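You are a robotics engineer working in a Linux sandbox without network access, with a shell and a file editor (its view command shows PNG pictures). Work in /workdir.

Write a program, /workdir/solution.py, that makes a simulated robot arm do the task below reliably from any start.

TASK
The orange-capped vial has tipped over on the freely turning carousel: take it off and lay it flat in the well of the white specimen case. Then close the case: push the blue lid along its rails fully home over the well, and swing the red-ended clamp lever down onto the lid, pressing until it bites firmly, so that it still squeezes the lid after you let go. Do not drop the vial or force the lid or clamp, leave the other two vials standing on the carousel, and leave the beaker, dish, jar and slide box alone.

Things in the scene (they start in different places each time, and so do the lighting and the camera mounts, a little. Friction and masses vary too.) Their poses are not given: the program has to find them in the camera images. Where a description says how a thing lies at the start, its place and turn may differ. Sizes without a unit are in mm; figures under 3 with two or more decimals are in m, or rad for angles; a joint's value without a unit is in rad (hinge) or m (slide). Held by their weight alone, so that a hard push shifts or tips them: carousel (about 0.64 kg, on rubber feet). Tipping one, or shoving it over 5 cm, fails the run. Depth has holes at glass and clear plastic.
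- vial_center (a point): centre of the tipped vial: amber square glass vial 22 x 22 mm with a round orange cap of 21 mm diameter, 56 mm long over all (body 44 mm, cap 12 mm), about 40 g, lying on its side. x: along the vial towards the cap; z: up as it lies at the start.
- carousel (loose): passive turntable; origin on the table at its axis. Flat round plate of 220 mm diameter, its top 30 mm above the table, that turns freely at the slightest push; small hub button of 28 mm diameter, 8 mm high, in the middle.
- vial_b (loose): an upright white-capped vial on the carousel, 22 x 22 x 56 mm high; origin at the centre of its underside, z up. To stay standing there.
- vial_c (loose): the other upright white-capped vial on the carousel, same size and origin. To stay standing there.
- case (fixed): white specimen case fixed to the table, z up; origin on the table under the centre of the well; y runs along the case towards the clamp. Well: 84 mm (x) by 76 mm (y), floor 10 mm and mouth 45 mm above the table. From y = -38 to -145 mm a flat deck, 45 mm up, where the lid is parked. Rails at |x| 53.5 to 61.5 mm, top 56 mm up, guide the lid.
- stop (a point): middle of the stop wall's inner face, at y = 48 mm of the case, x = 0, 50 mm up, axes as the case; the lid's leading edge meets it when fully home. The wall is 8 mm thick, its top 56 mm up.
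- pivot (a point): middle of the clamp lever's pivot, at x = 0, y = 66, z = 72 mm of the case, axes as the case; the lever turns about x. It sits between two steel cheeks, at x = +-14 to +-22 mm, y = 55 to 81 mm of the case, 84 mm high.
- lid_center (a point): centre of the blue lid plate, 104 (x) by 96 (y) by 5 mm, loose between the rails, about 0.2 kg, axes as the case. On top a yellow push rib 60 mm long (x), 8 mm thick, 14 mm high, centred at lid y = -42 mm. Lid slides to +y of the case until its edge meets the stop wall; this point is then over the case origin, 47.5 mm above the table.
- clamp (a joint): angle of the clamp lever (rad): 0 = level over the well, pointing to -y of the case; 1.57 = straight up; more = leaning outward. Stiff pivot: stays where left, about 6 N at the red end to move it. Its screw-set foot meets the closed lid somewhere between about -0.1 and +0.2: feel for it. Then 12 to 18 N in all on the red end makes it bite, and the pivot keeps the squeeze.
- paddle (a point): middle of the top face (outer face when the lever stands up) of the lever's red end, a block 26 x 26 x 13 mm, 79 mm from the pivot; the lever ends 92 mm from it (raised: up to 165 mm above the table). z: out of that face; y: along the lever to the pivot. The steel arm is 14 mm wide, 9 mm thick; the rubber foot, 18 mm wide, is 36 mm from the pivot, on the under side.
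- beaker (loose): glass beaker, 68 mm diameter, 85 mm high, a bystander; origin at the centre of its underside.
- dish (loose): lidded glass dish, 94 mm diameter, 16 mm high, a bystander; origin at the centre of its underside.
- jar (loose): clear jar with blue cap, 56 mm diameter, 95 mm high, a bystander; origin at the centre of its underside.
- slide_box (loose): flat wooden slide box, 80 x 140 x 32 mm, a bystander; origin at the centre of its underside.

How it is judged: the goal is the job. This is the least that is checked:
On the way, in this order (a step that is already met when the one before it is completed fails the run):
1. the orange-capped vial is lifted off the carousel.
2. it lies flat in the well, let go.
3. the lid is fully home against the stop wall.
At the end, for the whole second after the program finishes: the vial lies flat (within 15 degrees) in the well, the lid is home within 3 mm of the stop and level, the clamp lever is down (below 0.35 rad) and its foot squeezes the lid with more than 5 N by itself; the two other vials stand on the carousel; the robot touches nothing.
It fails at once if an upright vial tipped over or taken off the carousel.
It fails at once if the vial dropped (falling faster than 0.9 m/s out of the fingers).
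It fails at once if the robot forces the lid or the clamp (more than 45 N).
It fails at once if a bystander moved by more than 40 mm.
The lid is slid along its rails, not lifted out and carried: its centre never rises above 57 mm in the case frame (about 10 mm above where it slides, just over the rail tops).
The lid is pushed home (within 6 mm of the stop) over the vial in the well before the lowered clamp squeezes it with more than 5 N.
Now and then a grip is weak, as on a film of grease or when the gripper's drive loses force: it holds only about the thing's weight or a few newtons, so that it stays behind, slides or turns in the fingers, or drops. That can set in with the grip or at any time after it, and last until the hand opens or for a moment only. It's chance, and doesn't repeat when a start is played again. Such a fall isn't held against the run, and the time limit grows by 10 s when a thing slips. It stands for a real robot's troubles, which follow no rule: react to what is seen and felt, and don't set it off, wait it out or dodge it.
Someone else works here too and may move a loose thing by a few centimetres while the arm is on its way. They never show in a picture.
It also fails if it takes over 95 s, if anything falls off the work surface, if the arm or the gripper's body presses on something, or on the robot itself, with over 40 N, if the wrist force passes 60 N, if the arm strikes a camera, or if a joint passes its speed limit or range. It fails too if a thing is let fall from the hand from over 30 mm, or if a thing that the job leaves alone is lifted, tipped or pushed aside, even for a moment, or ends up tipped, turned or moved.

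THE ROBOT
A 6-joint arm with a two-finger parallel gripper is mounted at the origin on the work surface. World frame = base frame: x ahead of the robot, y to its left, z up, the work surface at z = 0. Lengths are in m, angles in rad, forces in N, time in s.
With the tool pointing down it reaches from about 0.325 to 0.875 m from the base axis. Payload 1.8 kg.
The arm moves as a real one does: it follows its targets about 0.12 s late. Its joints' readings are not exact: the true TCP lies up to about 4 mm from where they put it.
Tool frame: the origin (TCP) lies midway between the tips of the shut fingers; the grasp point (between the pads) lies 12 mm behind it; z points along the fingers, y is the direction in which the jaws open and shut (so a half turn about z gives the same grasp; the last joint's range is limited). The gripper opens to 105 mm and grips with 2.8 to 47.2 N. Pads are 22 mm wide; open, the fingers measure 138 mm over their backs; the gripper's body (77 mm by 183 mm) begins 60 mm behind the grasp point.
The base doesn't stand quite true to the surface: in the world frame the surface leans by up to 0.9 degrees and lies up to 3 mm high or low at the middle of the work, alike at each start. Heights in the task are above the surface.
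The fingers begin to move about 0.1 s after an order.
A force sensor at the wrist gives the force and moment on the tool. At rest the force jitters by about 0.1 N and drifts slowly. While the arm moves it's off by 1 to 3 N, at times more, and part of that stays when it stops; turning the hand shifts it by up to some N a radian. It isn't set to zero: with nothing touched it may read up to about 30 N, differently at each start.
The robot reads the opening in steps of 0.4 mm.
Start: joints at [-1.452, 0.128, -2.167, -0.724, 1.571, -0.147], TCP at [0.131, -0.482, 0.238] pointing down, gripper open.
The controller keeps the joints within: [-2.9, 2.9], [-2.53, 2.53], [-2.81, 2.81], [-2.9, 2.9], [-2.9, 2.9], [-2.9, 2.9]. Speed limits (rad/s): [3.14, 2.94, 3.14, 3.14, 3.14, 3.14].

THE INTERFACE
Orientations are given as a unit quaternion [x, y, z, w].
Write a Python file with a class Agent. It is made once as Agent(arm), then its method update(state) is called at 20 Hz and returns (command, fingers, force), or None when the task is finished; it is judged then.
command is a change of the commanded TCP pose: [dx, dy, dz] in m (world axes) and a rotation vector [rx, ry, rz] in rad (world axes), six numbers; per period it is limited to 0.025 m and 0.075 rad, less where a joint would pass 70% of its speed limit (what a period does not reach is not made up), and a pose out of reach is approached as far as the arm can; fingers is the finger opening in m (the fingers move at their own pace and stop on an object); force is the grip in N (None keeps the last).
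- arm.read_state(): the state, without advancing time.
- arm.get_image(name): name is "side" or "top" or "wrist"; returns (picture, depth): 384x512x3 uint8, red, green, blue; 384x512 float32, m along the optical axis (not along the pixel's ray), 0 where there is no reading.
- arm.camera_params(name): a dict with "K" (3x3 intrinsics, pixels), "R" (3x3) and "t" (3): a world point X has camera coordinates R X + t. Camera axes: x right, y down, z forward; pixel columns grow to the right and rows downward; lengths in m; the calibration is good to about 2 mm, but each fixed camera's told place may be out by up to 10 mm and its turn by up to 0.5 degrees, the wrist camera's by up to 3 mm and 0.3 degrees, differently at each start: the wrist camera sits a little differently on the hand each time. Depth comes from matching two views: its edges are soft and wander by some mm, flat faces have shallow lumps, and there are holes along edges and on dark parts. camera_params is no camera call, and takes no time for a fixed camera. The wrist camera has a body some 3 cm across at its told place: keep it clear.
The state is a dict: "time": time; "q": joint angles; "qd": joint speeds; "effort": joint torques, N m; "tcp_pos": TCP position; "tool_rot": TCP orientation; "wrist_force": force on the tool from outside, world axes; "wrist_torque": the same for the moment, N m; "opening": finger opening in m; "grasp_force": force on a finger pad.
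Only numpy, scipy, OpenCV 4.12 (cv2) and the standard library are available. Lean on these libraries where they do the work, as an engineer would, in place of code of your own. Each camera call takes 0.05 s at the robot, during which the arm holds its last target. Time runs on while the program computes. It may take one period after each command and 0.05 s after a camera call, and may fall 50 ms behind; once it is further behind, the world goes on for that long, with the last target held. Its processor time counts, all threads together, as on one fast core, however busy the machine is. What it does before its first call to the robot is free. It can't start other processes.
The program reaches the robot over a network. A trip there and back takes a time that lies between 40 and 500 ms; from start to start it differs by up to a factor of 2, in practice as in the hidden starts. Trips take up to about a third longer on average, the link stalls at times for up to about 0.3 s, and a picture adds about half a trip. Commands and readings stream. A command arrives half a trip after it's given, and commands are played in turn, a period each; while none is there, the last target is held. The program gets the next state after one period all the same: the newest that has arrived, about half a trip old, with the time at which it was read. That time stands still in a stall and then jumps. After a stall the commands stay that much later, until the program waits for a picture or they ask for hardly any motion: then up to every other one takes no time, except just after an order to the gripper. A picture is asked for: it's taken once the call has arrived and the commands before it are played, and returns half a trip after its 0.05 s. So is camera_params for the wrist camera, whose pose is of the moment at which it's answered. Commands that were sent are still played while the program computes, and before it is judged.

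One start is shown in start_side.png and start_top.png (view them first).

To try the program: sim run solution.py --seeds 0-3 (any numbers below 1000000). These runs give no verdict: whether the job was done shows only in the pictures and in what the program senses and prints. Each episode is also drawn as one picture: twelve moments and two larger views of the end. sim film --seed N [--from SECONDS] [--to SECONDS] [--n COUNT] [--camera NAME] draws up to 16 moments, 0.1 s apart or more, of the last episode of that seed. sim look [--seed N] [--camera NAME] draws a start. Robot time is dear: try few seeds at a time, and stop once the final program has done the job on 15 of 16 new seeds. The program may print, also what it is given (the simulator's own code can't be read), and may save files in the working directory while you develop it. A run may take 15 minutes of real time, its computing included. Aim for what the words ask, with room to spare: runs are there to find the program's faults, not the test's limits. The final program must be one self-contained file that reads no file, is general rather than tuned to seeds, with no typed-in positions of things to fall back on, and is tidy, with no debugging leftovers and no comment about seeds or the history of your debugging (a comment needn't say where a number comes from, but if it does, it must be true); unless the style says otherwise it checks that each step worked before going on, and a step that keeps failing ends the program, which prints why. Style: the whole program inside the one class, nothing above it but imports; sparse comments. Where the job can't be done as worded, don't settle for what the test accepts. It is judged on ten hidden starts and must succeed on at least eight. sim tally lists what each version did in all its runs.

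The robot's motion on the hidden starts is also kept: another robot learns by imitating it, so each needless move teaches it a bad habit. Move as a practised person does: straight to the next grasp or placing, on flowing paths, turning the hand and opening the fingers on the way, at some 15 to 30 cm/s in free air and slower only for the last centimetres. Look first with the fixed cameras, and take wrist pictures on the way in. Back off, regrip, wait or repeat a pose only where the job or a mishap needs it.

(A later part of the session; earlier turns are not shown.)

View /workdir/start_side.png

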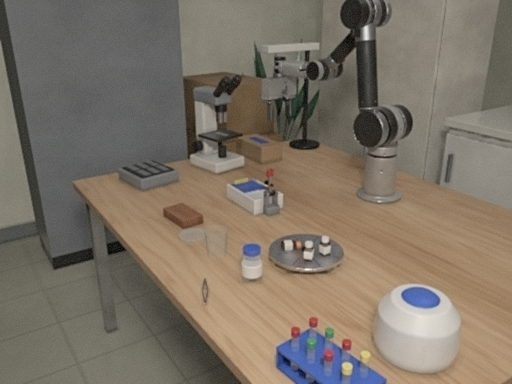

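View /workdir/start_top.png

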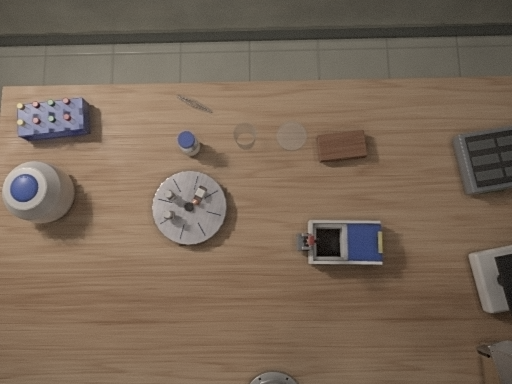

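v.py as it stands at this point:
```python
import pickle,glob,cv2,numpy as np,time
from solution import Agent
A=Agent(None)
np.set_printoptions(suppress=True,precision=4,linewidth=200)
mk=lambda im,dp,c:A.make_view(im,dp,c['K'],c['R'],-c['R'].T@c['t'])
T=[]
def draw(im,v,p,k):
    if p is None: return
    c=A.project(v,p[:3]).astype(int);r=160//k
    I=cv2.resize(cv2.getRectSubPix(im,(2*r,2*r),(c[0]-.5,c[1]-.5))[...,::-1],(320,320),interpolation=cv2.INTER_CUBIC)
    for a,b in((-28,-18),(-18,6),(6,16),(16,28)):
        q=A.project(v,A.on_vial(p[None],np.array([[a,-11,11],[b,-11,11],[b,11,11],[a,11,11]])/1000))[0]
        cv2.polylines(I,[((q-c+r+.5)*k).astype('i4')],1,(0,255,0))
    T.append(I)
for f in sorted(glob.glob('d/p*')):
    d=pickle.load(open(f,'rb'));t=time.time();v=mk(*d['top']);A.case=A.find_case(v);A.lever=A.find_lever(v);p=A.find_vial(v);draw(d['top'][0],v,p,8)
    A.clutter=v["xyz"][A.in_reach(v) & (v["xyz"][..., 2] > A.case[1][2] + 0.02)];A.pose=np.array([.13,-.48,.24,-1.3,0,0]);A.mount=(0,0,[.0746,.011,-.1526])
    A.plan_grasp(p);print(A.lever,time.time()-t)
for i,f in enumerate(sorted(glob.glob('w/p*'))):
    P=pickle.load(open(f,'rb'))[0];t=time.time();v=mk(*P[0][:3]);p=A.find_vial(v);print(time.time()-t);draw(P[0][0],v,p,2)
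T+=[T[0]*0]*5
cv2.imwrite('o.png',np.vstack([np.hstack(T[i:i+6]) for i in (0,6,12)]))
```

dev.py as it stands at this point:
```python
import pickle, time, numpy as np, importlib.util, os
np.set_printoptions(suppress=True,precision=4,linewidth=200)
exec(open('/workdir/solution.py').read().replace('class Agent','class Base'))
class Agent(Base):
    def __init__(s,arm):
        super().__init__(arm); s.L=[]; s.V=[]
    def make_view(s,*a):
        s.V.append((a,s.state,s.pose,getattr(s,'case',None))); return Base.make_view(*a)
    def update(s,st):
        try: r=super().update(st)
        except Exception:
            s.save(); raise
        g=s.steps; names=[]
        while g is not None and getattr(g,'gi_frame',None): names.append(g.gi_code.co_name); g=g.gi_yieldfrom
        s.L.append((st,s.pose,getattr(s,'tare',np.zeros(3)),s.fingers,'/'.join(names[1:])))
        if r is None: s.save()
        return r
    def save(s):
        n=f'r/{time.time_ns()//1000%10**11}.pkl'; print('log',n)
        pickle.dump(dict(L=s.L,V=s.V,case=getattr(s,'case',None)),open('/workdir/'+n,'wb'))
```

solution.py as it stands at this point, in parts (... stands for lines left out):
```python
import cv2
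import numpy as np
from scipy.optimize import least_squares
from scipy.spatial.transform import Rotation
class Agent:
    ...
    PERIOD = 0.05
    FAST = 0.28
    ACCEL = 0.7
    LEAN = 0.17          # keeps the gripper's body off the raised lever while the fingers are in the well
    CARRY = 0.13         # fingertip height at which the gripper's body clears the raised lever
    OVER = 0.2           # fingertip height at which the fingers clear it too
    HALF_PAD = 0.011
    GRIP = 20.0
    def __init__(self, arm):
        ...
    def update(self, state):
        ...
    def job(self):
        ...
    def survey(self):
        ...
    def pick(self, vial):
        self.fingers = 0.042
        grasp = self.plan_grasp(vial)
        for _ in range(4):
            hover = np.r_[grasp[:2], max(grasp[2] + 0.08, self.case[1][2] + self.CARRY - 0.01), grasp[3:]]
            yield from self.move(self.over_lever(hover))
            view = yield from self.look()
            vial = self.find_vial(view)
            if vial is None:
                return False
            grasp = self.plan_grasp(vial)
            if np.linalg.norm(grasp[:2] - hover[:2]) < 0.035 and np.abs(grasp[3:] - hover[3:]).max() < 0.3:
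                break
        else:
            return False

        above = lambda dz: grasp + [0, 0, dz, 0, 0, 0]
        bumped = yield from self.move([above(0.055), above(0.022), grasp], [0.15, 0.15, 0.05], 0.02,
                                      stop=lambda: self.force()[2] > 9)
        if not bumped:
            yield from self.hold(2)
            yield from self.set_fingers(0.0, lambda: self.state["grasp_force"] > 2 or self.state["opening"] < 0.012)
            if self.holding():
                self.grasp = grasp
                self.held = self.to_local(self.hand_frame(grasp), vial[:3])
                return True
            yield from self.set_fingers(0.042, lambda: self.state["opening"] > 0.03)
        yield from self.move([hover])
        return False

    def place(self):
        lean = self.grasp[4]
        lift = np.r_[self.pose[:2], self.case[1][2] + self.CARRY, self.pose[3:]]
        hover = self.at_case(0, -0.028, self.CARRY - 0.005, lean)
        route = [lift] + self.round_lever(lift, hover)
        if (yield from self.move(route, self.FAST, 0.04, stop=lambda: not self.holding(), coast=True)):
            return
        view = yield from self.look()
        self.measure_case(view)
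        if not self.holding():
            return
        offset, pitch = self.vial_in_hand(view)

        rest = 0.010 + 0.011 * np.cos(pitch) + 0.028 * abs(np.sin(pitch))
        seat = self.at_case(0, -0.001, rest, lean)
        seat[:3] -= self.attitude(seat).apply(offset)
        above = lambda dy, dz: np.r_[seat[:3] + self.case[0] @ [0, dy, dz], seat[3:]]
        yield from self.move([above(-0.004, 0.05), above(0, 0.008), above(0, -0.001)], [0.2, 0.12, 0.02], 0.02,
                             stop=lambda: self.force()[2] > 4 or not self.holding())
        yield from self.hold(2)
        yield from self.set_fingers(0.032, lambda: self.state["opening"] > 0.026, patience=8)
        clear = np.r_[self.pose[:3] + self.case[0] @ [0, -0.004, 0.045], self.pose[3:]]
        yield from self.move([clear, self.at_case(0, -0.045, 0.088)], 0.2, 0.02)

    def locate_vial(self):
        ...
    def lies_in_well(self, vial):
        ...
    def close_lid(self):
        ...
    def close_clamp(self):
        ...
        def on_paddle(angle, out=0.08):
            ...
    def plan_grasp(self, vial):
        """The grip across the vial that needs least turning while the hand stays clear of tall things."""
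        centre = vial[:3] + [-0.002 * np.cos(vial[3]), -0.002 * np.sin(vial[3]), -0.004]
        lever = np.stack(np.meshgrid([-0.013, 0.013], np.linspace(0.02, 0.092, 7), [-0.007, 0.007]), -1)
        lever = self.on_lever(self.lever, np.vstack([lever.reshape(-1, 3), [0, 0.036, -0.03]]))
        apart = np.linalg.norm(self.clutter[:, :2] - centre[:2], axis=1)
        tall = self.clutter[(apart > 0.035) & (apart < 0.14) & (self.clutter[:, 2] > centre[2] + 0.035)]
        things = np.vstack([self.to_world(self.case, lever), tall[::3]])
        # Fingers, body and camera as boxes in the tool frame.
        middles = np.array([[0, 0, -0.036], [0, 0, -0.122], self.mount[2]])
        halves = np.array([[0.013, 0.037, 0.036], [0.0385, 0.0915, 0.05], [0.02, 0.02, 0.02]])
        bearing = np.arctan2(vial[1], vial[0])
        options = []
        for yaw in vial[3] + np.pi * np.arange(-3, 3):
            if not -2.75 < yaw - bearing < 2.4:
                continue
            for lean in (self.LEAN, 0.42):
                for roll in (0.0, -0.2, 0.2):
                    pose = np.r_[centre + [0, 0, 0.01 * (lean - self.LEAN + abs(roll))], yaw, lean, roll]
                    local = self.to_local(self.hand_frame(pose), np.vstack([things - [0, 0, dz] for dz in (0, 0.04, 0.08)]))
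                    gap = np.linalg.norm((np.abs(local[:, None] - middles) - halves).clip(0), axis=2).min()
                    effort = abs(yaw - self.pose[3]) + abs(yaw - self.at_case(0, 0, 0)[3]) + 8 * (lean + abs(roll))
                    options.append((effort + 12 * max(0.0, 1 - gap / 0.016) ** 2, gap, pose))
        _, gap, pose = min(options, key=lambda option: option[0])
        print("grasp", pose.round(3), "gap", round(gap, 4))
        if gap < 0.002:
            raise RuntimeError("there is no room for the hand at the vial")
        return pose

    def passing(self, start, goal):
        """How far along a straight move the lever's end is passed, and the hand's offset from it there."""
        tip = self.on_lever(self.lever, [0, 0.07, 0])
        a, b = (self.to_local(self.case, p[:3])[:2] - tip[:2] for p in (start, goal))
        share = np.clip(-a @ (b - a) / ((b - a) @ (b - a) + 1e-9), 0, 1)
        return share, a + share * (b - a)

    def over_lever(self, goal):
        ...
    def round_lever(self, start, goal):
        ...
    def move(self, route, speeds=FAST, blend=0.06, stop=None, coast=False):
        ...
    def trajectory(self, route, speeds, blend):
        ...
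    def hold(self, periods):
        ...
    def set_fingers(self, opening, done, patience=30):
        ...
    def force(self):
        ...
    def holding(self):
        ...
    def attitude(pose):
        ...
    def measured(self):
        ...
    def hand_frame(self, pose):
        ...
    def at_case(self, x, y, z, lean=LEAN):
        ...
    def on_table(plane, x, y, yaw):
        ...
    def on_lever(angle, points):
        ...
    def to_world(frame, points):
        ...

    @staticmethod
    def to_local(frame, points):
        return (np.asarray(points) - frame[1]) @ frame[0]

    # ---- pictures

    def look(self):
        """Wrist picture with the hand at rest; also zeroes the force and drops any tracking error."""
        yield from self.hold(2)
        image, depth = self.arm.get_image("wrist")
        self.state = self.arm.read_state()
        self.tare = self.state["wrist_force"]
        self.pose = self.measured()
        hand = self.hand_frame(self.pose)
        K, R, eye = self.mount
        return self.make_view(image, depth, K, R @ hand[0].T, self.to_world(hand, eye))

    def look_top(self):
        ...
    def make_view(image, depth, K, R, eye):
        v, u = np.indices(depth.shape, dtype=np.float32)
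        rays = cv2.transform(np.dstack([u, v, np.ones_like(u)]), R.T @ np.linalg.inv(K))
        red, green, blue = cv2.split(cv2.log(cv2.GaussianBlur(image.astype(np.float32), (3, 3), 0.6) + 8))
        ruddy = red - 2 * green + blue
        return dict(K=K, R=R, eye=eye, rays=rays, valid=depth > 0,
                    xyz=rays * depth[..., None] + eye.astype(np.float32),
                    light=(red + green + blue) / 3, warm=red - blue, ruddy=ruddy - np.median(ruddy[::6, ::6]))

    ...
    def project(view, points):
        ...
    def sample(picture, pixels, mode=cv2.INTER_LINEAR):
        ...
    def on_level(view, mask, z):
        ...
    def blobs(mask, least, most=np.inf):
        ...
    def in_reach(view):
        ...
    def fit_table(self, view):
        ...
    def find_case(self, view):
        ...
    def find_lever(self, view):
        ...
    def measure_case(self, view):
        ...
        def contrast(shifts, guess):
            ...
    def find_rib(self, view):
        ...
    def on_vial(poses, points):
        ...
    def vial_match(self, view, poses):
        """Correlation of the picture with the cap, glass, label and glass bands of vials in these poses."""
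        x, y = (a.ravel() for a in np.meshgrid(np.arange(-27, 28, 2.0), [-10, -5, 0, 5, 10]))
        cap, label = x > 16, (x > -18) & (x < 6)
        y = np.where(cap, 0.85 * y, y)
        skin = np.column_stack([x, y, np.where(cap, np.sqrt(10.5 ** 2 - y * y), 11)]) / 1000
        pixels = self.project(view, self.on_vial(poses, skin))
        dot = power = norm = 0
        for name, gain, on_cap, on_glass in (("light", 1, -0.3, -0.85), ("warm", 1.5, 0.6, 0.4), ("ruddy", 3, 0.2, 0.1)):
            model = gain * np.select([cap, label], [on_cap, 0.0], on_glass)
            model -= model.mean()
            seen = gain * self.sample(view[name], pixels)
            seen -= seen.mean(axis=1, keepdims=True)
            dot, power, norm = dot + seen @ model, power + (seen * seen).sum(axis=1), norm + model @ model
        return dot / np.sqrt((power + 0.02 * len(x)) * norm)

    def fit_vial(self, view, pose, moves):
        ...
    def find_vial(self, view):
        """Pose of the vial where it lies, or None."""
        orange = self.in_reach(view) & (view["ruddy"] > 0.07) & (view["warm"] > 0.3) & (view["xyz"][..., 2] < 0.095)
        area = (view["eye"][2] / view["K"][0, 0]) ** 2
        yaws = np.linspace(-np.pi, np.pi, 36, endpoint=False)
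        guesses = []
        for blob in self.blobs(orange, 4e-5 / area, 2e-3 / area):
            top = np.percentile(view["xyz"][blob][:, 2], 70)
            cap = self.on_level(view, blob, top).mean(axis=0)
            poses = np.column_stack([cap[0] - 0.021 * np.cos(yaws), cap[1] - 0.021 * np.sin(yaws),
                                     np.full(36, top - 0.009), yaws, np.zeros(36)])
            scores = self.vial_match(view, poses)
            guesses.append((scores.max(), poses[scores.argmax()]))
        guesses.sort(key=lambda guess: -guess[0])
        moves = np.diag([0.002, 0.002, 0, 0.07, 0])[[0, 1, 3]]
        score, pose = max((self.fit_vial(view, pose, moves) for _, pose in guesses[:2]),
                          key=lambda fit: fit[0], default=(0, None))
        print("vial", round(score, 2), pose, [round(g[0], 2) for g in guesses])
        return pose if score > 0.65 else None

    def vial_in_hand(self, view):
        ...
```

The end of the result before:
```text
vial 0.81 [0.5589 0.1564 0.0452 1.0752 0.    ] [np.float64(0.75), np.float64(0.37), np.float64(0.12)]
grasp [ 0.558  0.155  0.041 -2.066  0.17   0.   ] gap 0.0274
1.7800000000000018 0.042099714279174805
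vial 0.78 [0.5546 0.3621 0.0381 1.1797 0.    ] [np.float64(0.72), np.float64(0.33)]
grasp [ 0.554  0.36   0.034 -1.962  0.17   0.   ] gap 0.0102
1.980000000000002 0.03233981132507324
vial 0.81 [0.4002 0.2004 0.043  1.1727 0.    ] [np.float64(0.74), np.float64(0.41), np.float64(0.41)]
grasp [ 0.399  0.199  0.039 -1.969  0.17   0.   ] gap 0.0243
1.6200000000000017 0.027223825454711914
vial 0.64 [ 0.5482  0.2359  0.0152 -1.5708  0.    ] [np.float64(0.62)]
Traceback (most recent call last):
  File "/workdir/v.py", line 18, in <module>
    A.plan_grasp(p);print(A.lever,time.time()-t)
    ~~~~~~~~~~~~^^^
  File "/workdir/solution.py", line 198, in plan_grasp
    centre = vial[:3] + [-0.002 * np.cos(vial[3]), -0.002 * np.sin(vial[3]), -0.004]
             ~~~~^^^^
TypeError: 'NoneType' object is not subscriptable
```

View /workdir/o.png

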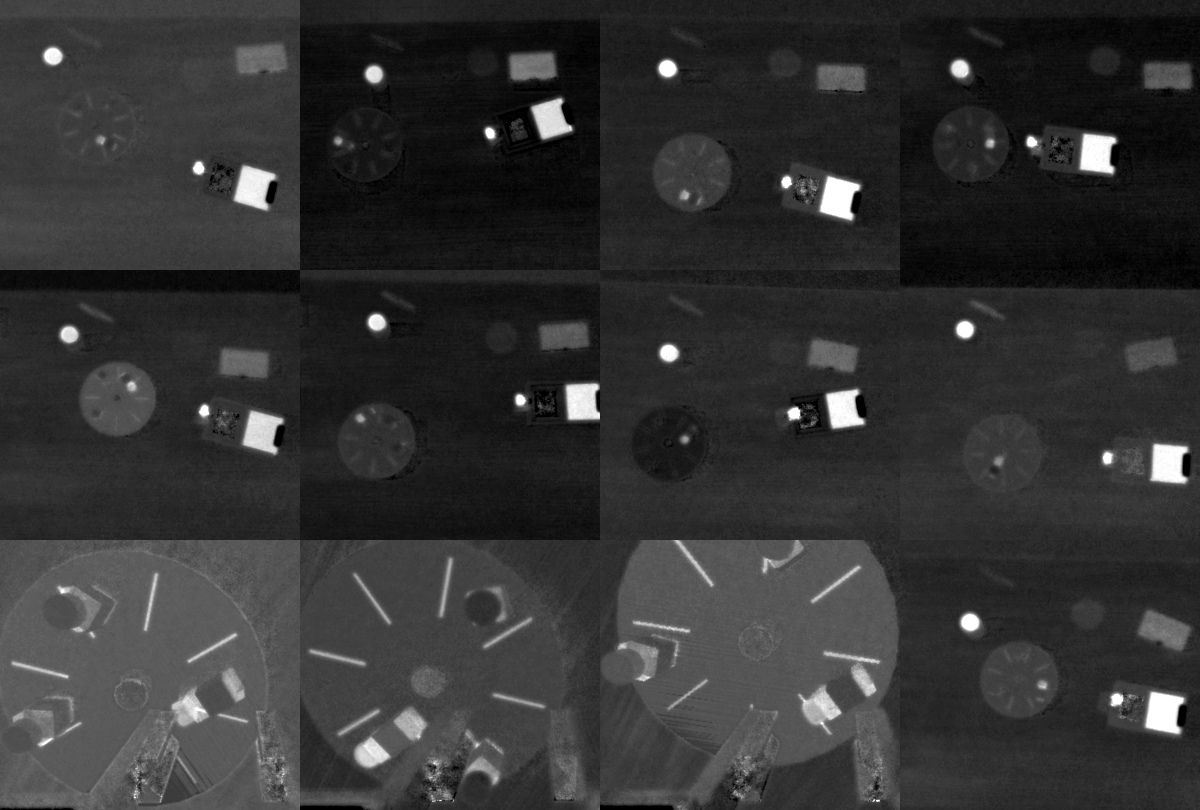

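```bash
cd /workdir; python3 - <<'E'
s=open('solution.py').read()
s=s.replace('valid=depth > 0,\n','valid=depth > 0, hole=(depth == 0).astype(np.float32),\n')
s=s.replace('''        for name, gain, on_cap, on_glass in (("light", 1, -0.3, -0.85), ("warm", 1.5, 0.6, 0.4), ("ruddy", 3, 0.2, 0.1)):''','''        for name, gain, on_cap, on_glass in (("light", 1, -0.3, -0.85), ("warm", 1.5, 0.6, 0.4),
                                             ("ruddy", 3, 0.2, 0.1), ("hole", 0.6, 0.0, 1.0)):''')
s=s.replace('''            scores = self.vial_match(view, poses)
            guesses''','''            poses = np.vstack([poses + [dx, dy, 0, 0, 0] for dx in (-0.004, 0, 0.004) for dy in (-0.004, 0, 0.004)])
            scores = self.vial_match(view, poses)
            guesses''')
open('solution.py','w').write(s)
E
OMP_NUM_THREADS=1 python3 v.py
```

View /workdir/o.png

```text
vial 0.83 [0.5582 0.1569 0.0454 1.0817 0.    ] [np.float64(0.79), np.float64(0.34), np.float64(0.16)]
grasp [ 0.557  0.155  0.041 -2.06   0.17   0.   ] gap 0.0275
1.7800000000000018 0.03936433792114258
vial 0.8 [0.5546 0.3624 0.038  1.1902 0.    ] [np.float64(0.74), np.float64(0.37)]
grasp [ 0.554  0.361  0.036 -1.951  0.17  -0.2  ] gap 0.0242
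1.980000000000002 0.03390955924987793
vial 0.82 [0.3999 0.2007 0.0433 1.1622 0.    ] [np.float64(0.78), np.float64(0.43), np.float64(0.43)]
grasp [ 0.399  0.199  0.039 -1.979  0.17   0.   ] gap 0.0227
1.6200000000000017 0.03278851509094238
vial 0.74 [ 0.5668  0.2105  0.0386 -3.1521  0.    ] [np.float64(0.73)]
grasp [ 0.569  0.21   0.035 -0.01   0.17   0.   ] gap 0.0234
1.8000000000000018 0.021131038665771484
vial 0.78 [ 0.6486  0.1233  0.0381 -2.5345  0.    ] [np.float64(0.74), np.float64(0.48)]
grasp [ 0.65   0.124  0.034 -2.534  0.17   0.   ] gap 0.0266
1.7400000000000018 0.03011918067932129
vial 0.8 [0.5232 0.3007 0.0491 2.1854 0.    ] [np.float64(0.78)]
grasp [ 0.524  0.299  0.045 -0.956  0.17   0.   ] gap 0.0163
1.900000000000002 0.022292613983154297
vial 0.78 [0.4879 0.1955 0.0453 2.503  0.    ] [np.float64(0.73), np.float64(0.4), np.float64(0.4)]
grasp [ 0.49   0.194  0.041 -0.639  0.17   0.   ] gap 0.0273
1.4200000000000015 0.03381180763244629
vial 0.75 [ 0.3983  0.183   0.0438 -0.4151  0.    ] [np.float64(0.71)]
grasp [ 0.397  0.184  0.04  -0.415  0.17   0.   ] gap 0.0351
1.8600000000000019 0.02637767791748047
vial 0.78 [ 0.5258  0.0824  0.0405 -0.1255  0.    ] [np.float64(0.72)]
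grasp [ 0.524  0.083  0.037 -0.126  0.17   0.   ] gap 0.0376
1.4400000000000015 0.023580074310302734
vial 0.85 [0.3711 0.2861 0.0458 1.0367 0.    ] [np.float64(0.84), np.float64(0.15)]
grasp [0.37  0.284 0.042 1.037 0.17  0.   ] gap 0.0451
1.920000000000002 0.0315251350402832
vial 0.79 [ 0.6435  0.1722  0.0442 -2.0629  0.    ] [np.float64(0.78), np.float64(0.49), np.float64(0.21)]
grasp [ 0.644  0.174  0.04  -2.063  0.17   0.   ] gap 0.0315
1.6400000000000017 0.0393216609954834
vial 0.74 [ 0.4794  0.3164  0.0413 -2.0454  0.    ] [np.float64(0.74)]
grasp [ 0.48   0.318  0.037 -2.045  0.17   0.   ] gap 0.0153
1.7400000000000018 0.0254976749420166
vial 0.71 [ 0.4816  0.3514  0.0445 -1.1132  0.    ] [np.float64(0.68), np.float64(0.35), np.float64(0.31)]
grasp [ 0.481  0.353  0.04  -1.113  0.17   0.   ] gap 0.0426
1.8400000000000019 0.03958892822265625
vial 0.77 [ 0.5412  0.2436  0.051  -2.6565  0.    ] [np.float64(0.73)]
grasp [0.543 0.245 0.047 0.485 0.17  0.   ] gap 0.0063
1.5000000000000016 0.02484607696533203
vial 0.84 [0.5457 0.1563 0.0421 1.0752 0.    ] [np.float64(0.76)]
0.01909804344177246
vial 0.87 [0.5564 0.3489 0.0431 1.2082 0.    ] [np.float64(0.76)]
0.017395734786987305
vial 0.88 [0.3825 0.1983 0.0404 1.1727 0.    ] [np.float64(0.79)]
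0.014696121215820312
```

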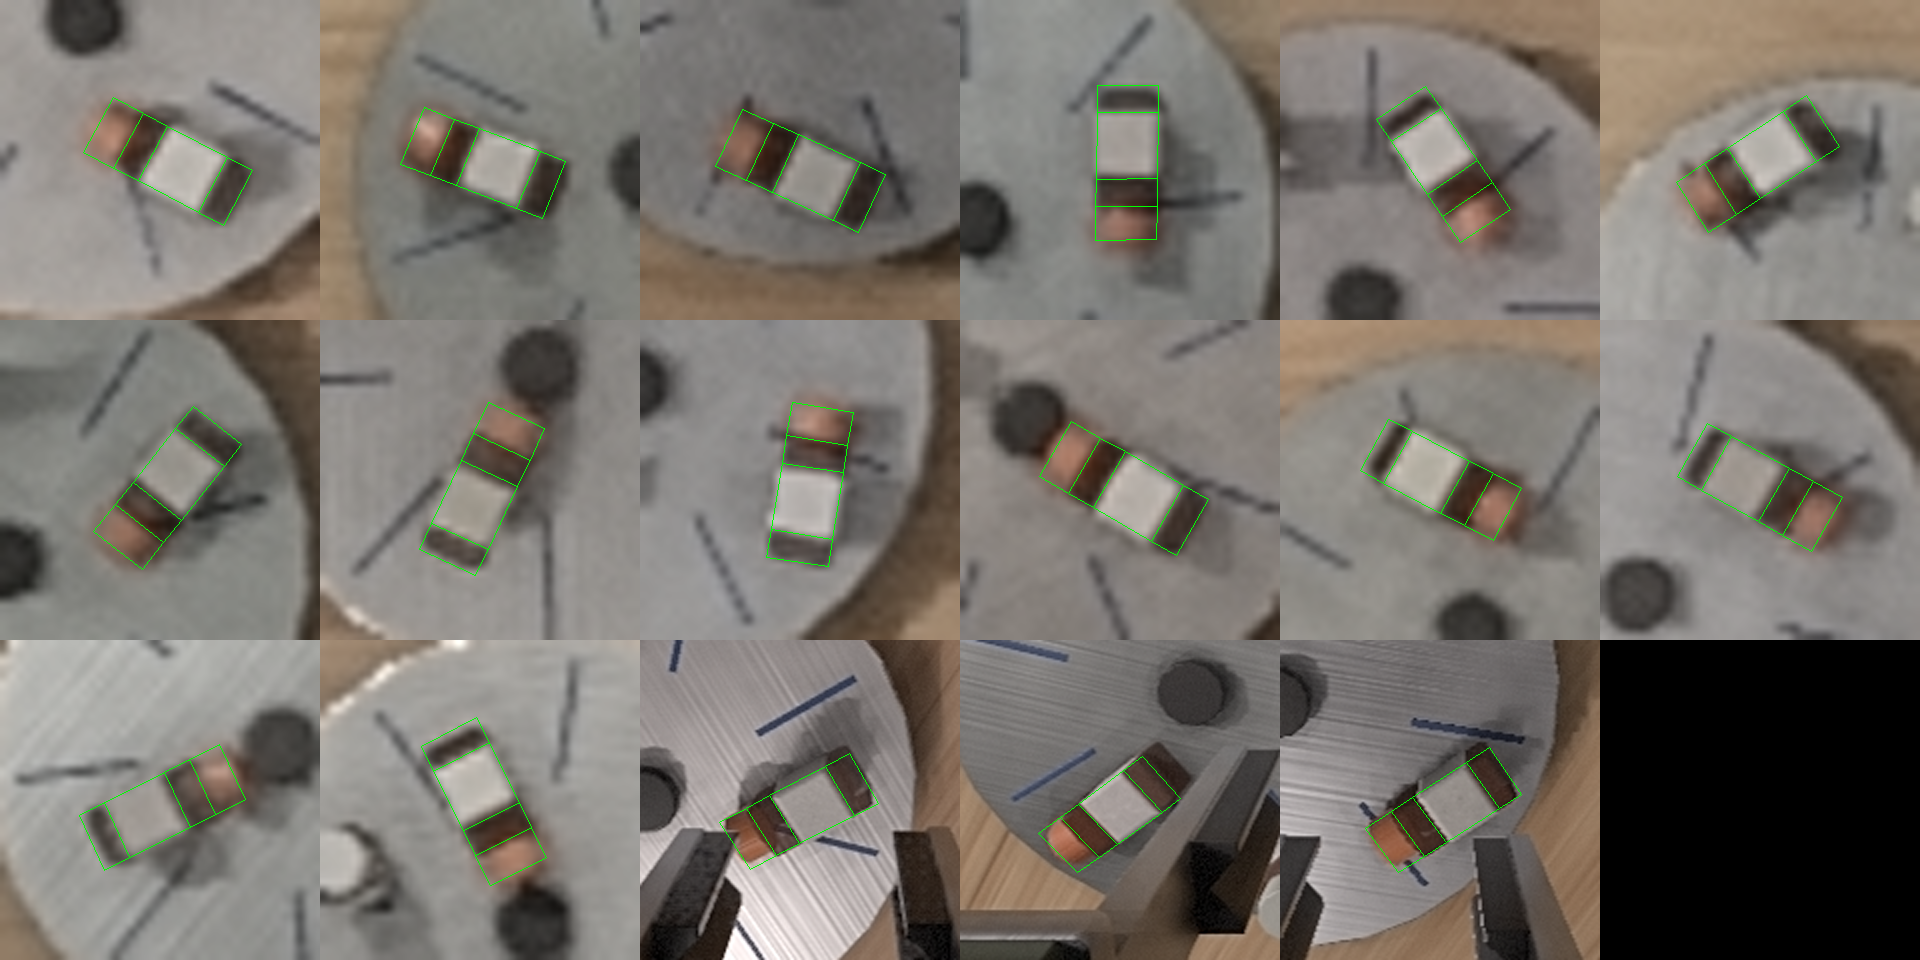

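```bash
cd /workdir; cat > v2.py <<'E'
import pickle,glob,cv2,numpy as np,time
from solution import Agent
from scipy.spatial.transform import Rotation as Ro
A=Agent(None)
np.set_printoptions(suppress=True,precision=1,linewidth=200)
mk=lambda im,dp,c:A.make_view(im,dp,c['K'],c['R'],-c['R'].T@c['t'])
T=[];U=[]
for i,f in enumerate(sorted(glob.glob('w/p*'))):
    P=pickle.load(open(f,'rb'))[0];p=P[0];v=mk(*p[:3]);st=p[4]
    L=((v['xyz']-st['tcp_pos'])@Ro.from_quat(st['tool_rot']).as_matrix())[v['valid']]*1000;L=L[(L[:,2]<15)]
    I=np.zeros((500,1000,3),'u1')
    for x,y,z in L:
        if -100<z and abs(y)<62 and abs(x)<60: I[int(z*4+420),int(y*4+250)]=255;I[int(z*4+420),int(x*4+750)]=(0,255,0) if y>0 else (0,0,255)
    for k in range(0,1000,40): I[:,k+10]|=40
    for k in range(20,500,40): I[k]|=40
    T.append(I);U.append(cv2.resize(p[0][200:350,130:330,::-1],(667,500),interpolation=cv2.INTER_CUBIC))
cv2.imwrite('o.png',np.hstack([np.vstack(T),np.vstack(U)]))
import io,contextlib
for f in sorted(glob.glob('d/p*')):
    d=pickle.load(open(f,'rb'));v=mk(*d['top']);pl=A.fit_table(v)
    with contextlib.redirect_stdout(io.StringIO()): p=A.find_vial(v)
    h=v['xyz']@[-pl[0],-pl[1],1]-pl[2];o=[]
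    for b in A.blobs(v['valid']&(h>.064)&(np.linalg.norm(v['xyz'][...,:2]-p[:2],axis=-1)<.2),10,120):
        c=A.on_level(v,b,p[2]+.045).mean(0)-p[:3];o.append((np.array([c[0]*np.cos(p[3])+c[1]*np.sin(p[3]),-c[0]*np.sin(p[3])+c[1]*np.cos(p[3]),np.hypot(*c[:2]),h[b].max()])*1000,int(b.sum())))
    print(o)
E
python3 v2.py
```

View /workdir/o.png

```text
[(array([114.8, -50.2, 125.3,  87. ]), 48), (array([ 37.4, -99.9, 106.7,  90.1]), 36)]
[(array([-54.5,  61.7,  82.3,  88.2]), 35), (array([-136.2,  -35.8,  140.8,   86.1]), 33), (array([ -15.3, -195.5,  196.1,   94.9]), 31)]
[(array([ -30.3, -110.2,  114.2,   91.8]), 46), (array([  96.1, -105.4,  142.6,   88.6]), 42)]
[(array([-176.1,  -76.8,  192.1,   97.7]), 84), (array([ -21.7, -125.5,  127.4,   87.3]), 46), (array([ 89.1, -46. , 100.2,  85.6]), 39)]
[(array([-184.5,  -63.8,  195.2,   98.7]), 51), (array([-44.9, -50. ,  67.1,  87.3]), 33), (array([  37.4, -129.2,  134.5,   85. ]), 32)]
[(array([-48.2,  55.9,  73.8,  86.1]), 46), (array([-26.9, 132.8, 135.5,  88.8]), 34)]
[(array([ 34.2, -94. , 100. ,  88.6]), 44), (array([141.3, -25.8, 143.7,  89.5]), 42)]
[(array([81.4, 48. , 94.5, 87. ]), 37), (array([ 94.7, -62.2, 113.3,  89.9]), 31)]
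[(array([  -3.1, -192.6,  192.6,  157.5]), 115), (array([ 93.5,  79.8, 123. ,  87. ]), 33), (array([-22.9, 124.6, 126.6,  90.5]), 27)]
[(array([ 97.8, -65.1, 117.5,  91.7]), 38), (array([123.8, -11.1, 124.3,  88.2]), 27)]
[(array([   9.1, -118.8,  119.2,   92.5]), 48), (array([101.9, -18.7, 103.6,  88.3]), 32)]
[(array([ -47.6, -107.7,  117.8,   88.3]), 39), (array([ 53.9, -49.5,  73.2,  87.3]), 38)]
[(array([119. , -28.5, 122.3,  89.3]), 40), (array([ 93.6,  66.2, 114.7,  88.3]), 39)]
[(array([  1.2, -49.7,  49.7,  86.4]), 46), (array([ 99.2,  42.9, 108.1,  86.1]), 30)]
```

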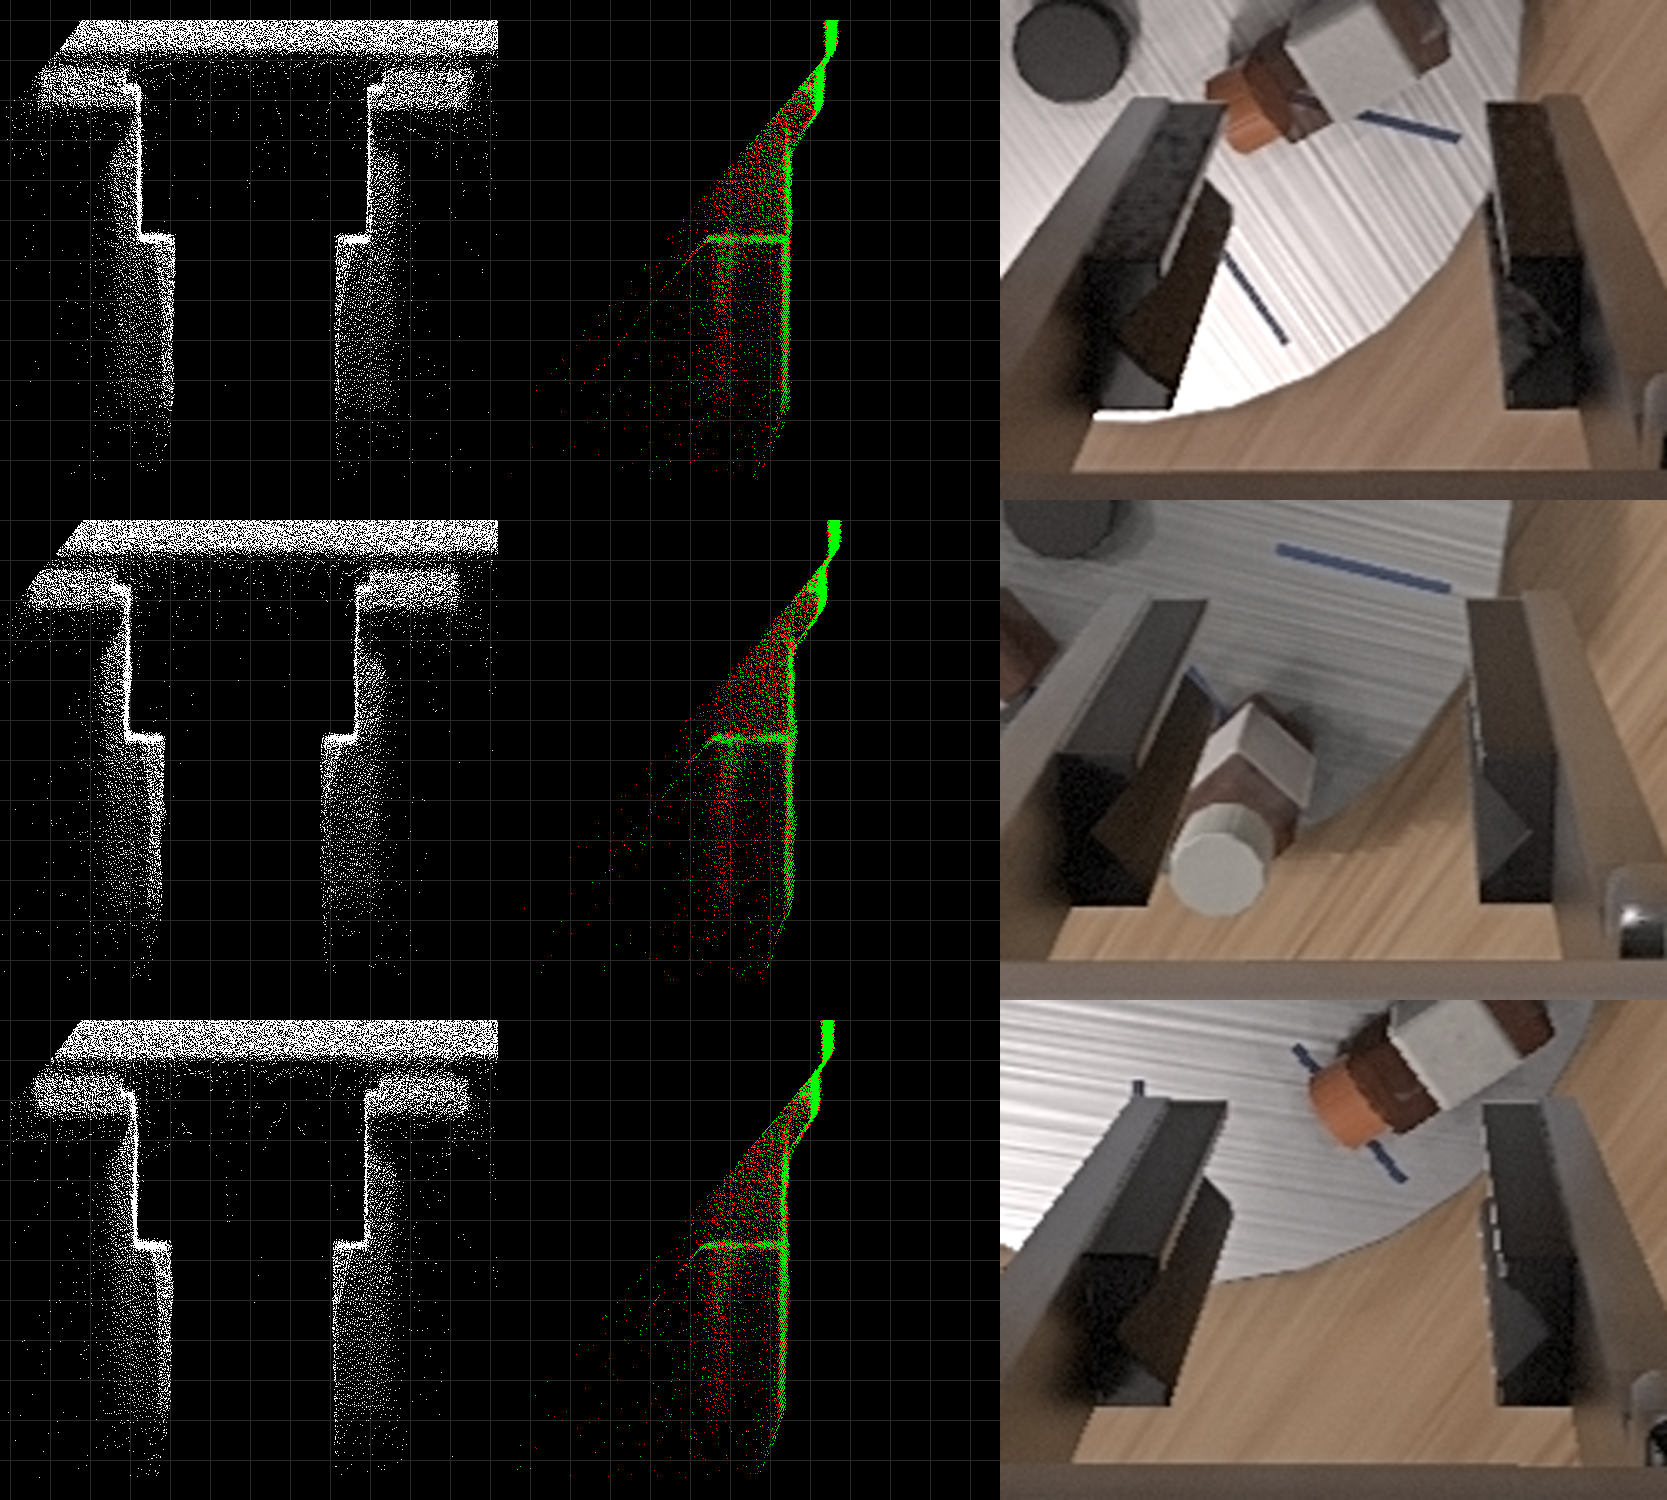

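```bash
cd /workdir; python3 - <<'E'
s=open('solution.py').read()
s=s.replace("(x > -18) & (x < 6)","(x > -20) & (x < 6)")
s=s.replace("[0.013, 0.037, 0.036]","[0.013, 0.031, 0.036]").replace("gap / 0.016","gap / 0.011")
s=s.replace('''            view = yield from self.look()
            vial = self.find_vial(view)
            if vial is None:
                return False
''','''            view = yield from self.look(centre=True)
            vial = self.find_vial(view)
            if vial is None:
                return False
''')
s=s.replace('''        above = lambda dz: grasp''','''        self.fingers = self.room_for_fingers(view, grasp)
        above = lambda dz: grasp''')
s=s.replace('''    def passing(self''','''    def room_for_fingers(self, view, grasp):
        """The opening that leaves as much room outside the fingers as inside."""
        points = view["xyz"][view["valid"]]
        points = points[(points[:, 2] > grasp[2] + 0.006) & (points[:, 2] < grasp[2] + 0.06)]
        x, y, _ = np.abs(self.to_local(self.hand_frame(grasp), points)).T
        beside = np.sort(y[(x < 0.02) & (y > 0.02)])
        free = beside[20] if len(beside) > 20 else 1.0
        print("free", free)
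        return np.clip(free - 0.005, 0.029, 0.042)

    def passing(self''')
s=s.replace('''    def look(self):''','''    def look(self, centre=False):''')
s=s.replace('''        return self.make_view(image, depth, K, R @ hand[0].T, self.to_world(hand, eye))
''','''        view = self.make_view(image, depth, K, R @ hand[0].T, self.to_world(hand, eye))
        if centre:
            # The open fingers are symmetric about the tool axis, which shows the camera's sideways error.
            _, y, z = self.to_local(hand, view["xyz"][::2][view["valid"][::2]]).T
            y = y[(z > -0.075) & (z < -0.052) & (np.abs(y) < 0.045)]
            if min((y > 0).sum(), (y < 0).sum()) > 50:
                error = np.clip((np.percentile(y[y > 0], 30) + np.percentile(y[y < 0], 70)) / 2, -0.004, 0.004)
                print("camera y", error)
                eye[1] -= error
                view["eye"] -= error * hand[0][:, 1]
                view["xyz"] -= error * hand[0][:, 1]
        return view
''')
open('solution.py','w').write(s)
E
cat > lg.py <<'E'
import pickle,sys,numpy as np,cv2
np.set_printoptions(suppress=True,precision=1,linewidth=220,floatmode='fixed')
d=pickle.load(open(sys.argv[1],'rb'));R,o=d['case']
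a,b,k=(float(x) for x in (sys.argv[2:]+['0','999','1'][len(sys.argv)-2:]))
for st,p,t,f,n in d['L'][::int(k)]:
    if a<=st['time']<=b: print('%.2f'%st['time'],(p[:3]-o)@R*1000,(st['tcp_pos']-o)@R*1000,(st['wrist_force']-t)@R,'%.0f %.1f %.1f'%(f*1000,st['opening']*1000,st['grasp_force']),n)
I=[v[0][0][...,::-1] for v in d['V']];I+=[I[0]*0]*3
cv2.imwrite('o.png',np.vstack([np.hstack(I[i:i+3]) for i in range(0,len(I)-3,3)]))
E
sim run dev.py --seeds 0
```

```text
seed 0: ran (30.93 s, 0.07 s of it while the program computed)
  peaks (forces smoothed over 0.04 s; joint_speed as a share of its limit): {'wrist_N': 45.39, 'joint_speed': 0.3}
  printed:
    vial 0.82 [0.5584 0.1573 0.0465 1.0682 0.    ] [np.float64(0.79), np.float64(0.47), np.float64(0.18)]
    grasp [ 0.557  0.155  0.043 -2.073  0.17   0.   ] gap 0.0304
    camera y 0.001137062440727631
    vial 0.82 [0.5496 0.1572 0.0435 1.0962 0.    ] [np.float64(0.73)]
    grasp [ 0.549  0.155  0.039 -2.045  0.17   0.   ] gap 0.0311
    free 1.0
    case [-0.006   0.0019  0.0053] 50 9e-05
    in hand 0.73 [-0.0026 -0.     -0.0036] [-0.0029  0.0006 -0.0055] 0.07200000000000001
    vial 0.81 [ 0.45   -0.1707  0.0224  1.2917  0.    ] [np.float64(0.78)]
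    lid True 0.0014480010065727814 15.300891537615758
    clamp [-24.4577   0.7546  38.4561] [ 0.0045 -0.008   0.0808]
    lever -0.01999999999999974 rib -0.04112661215401831
    log r/21678471922.pkl
seed 0 drawn, picture: /workdir/pics/film_21_0.png
1 run
```

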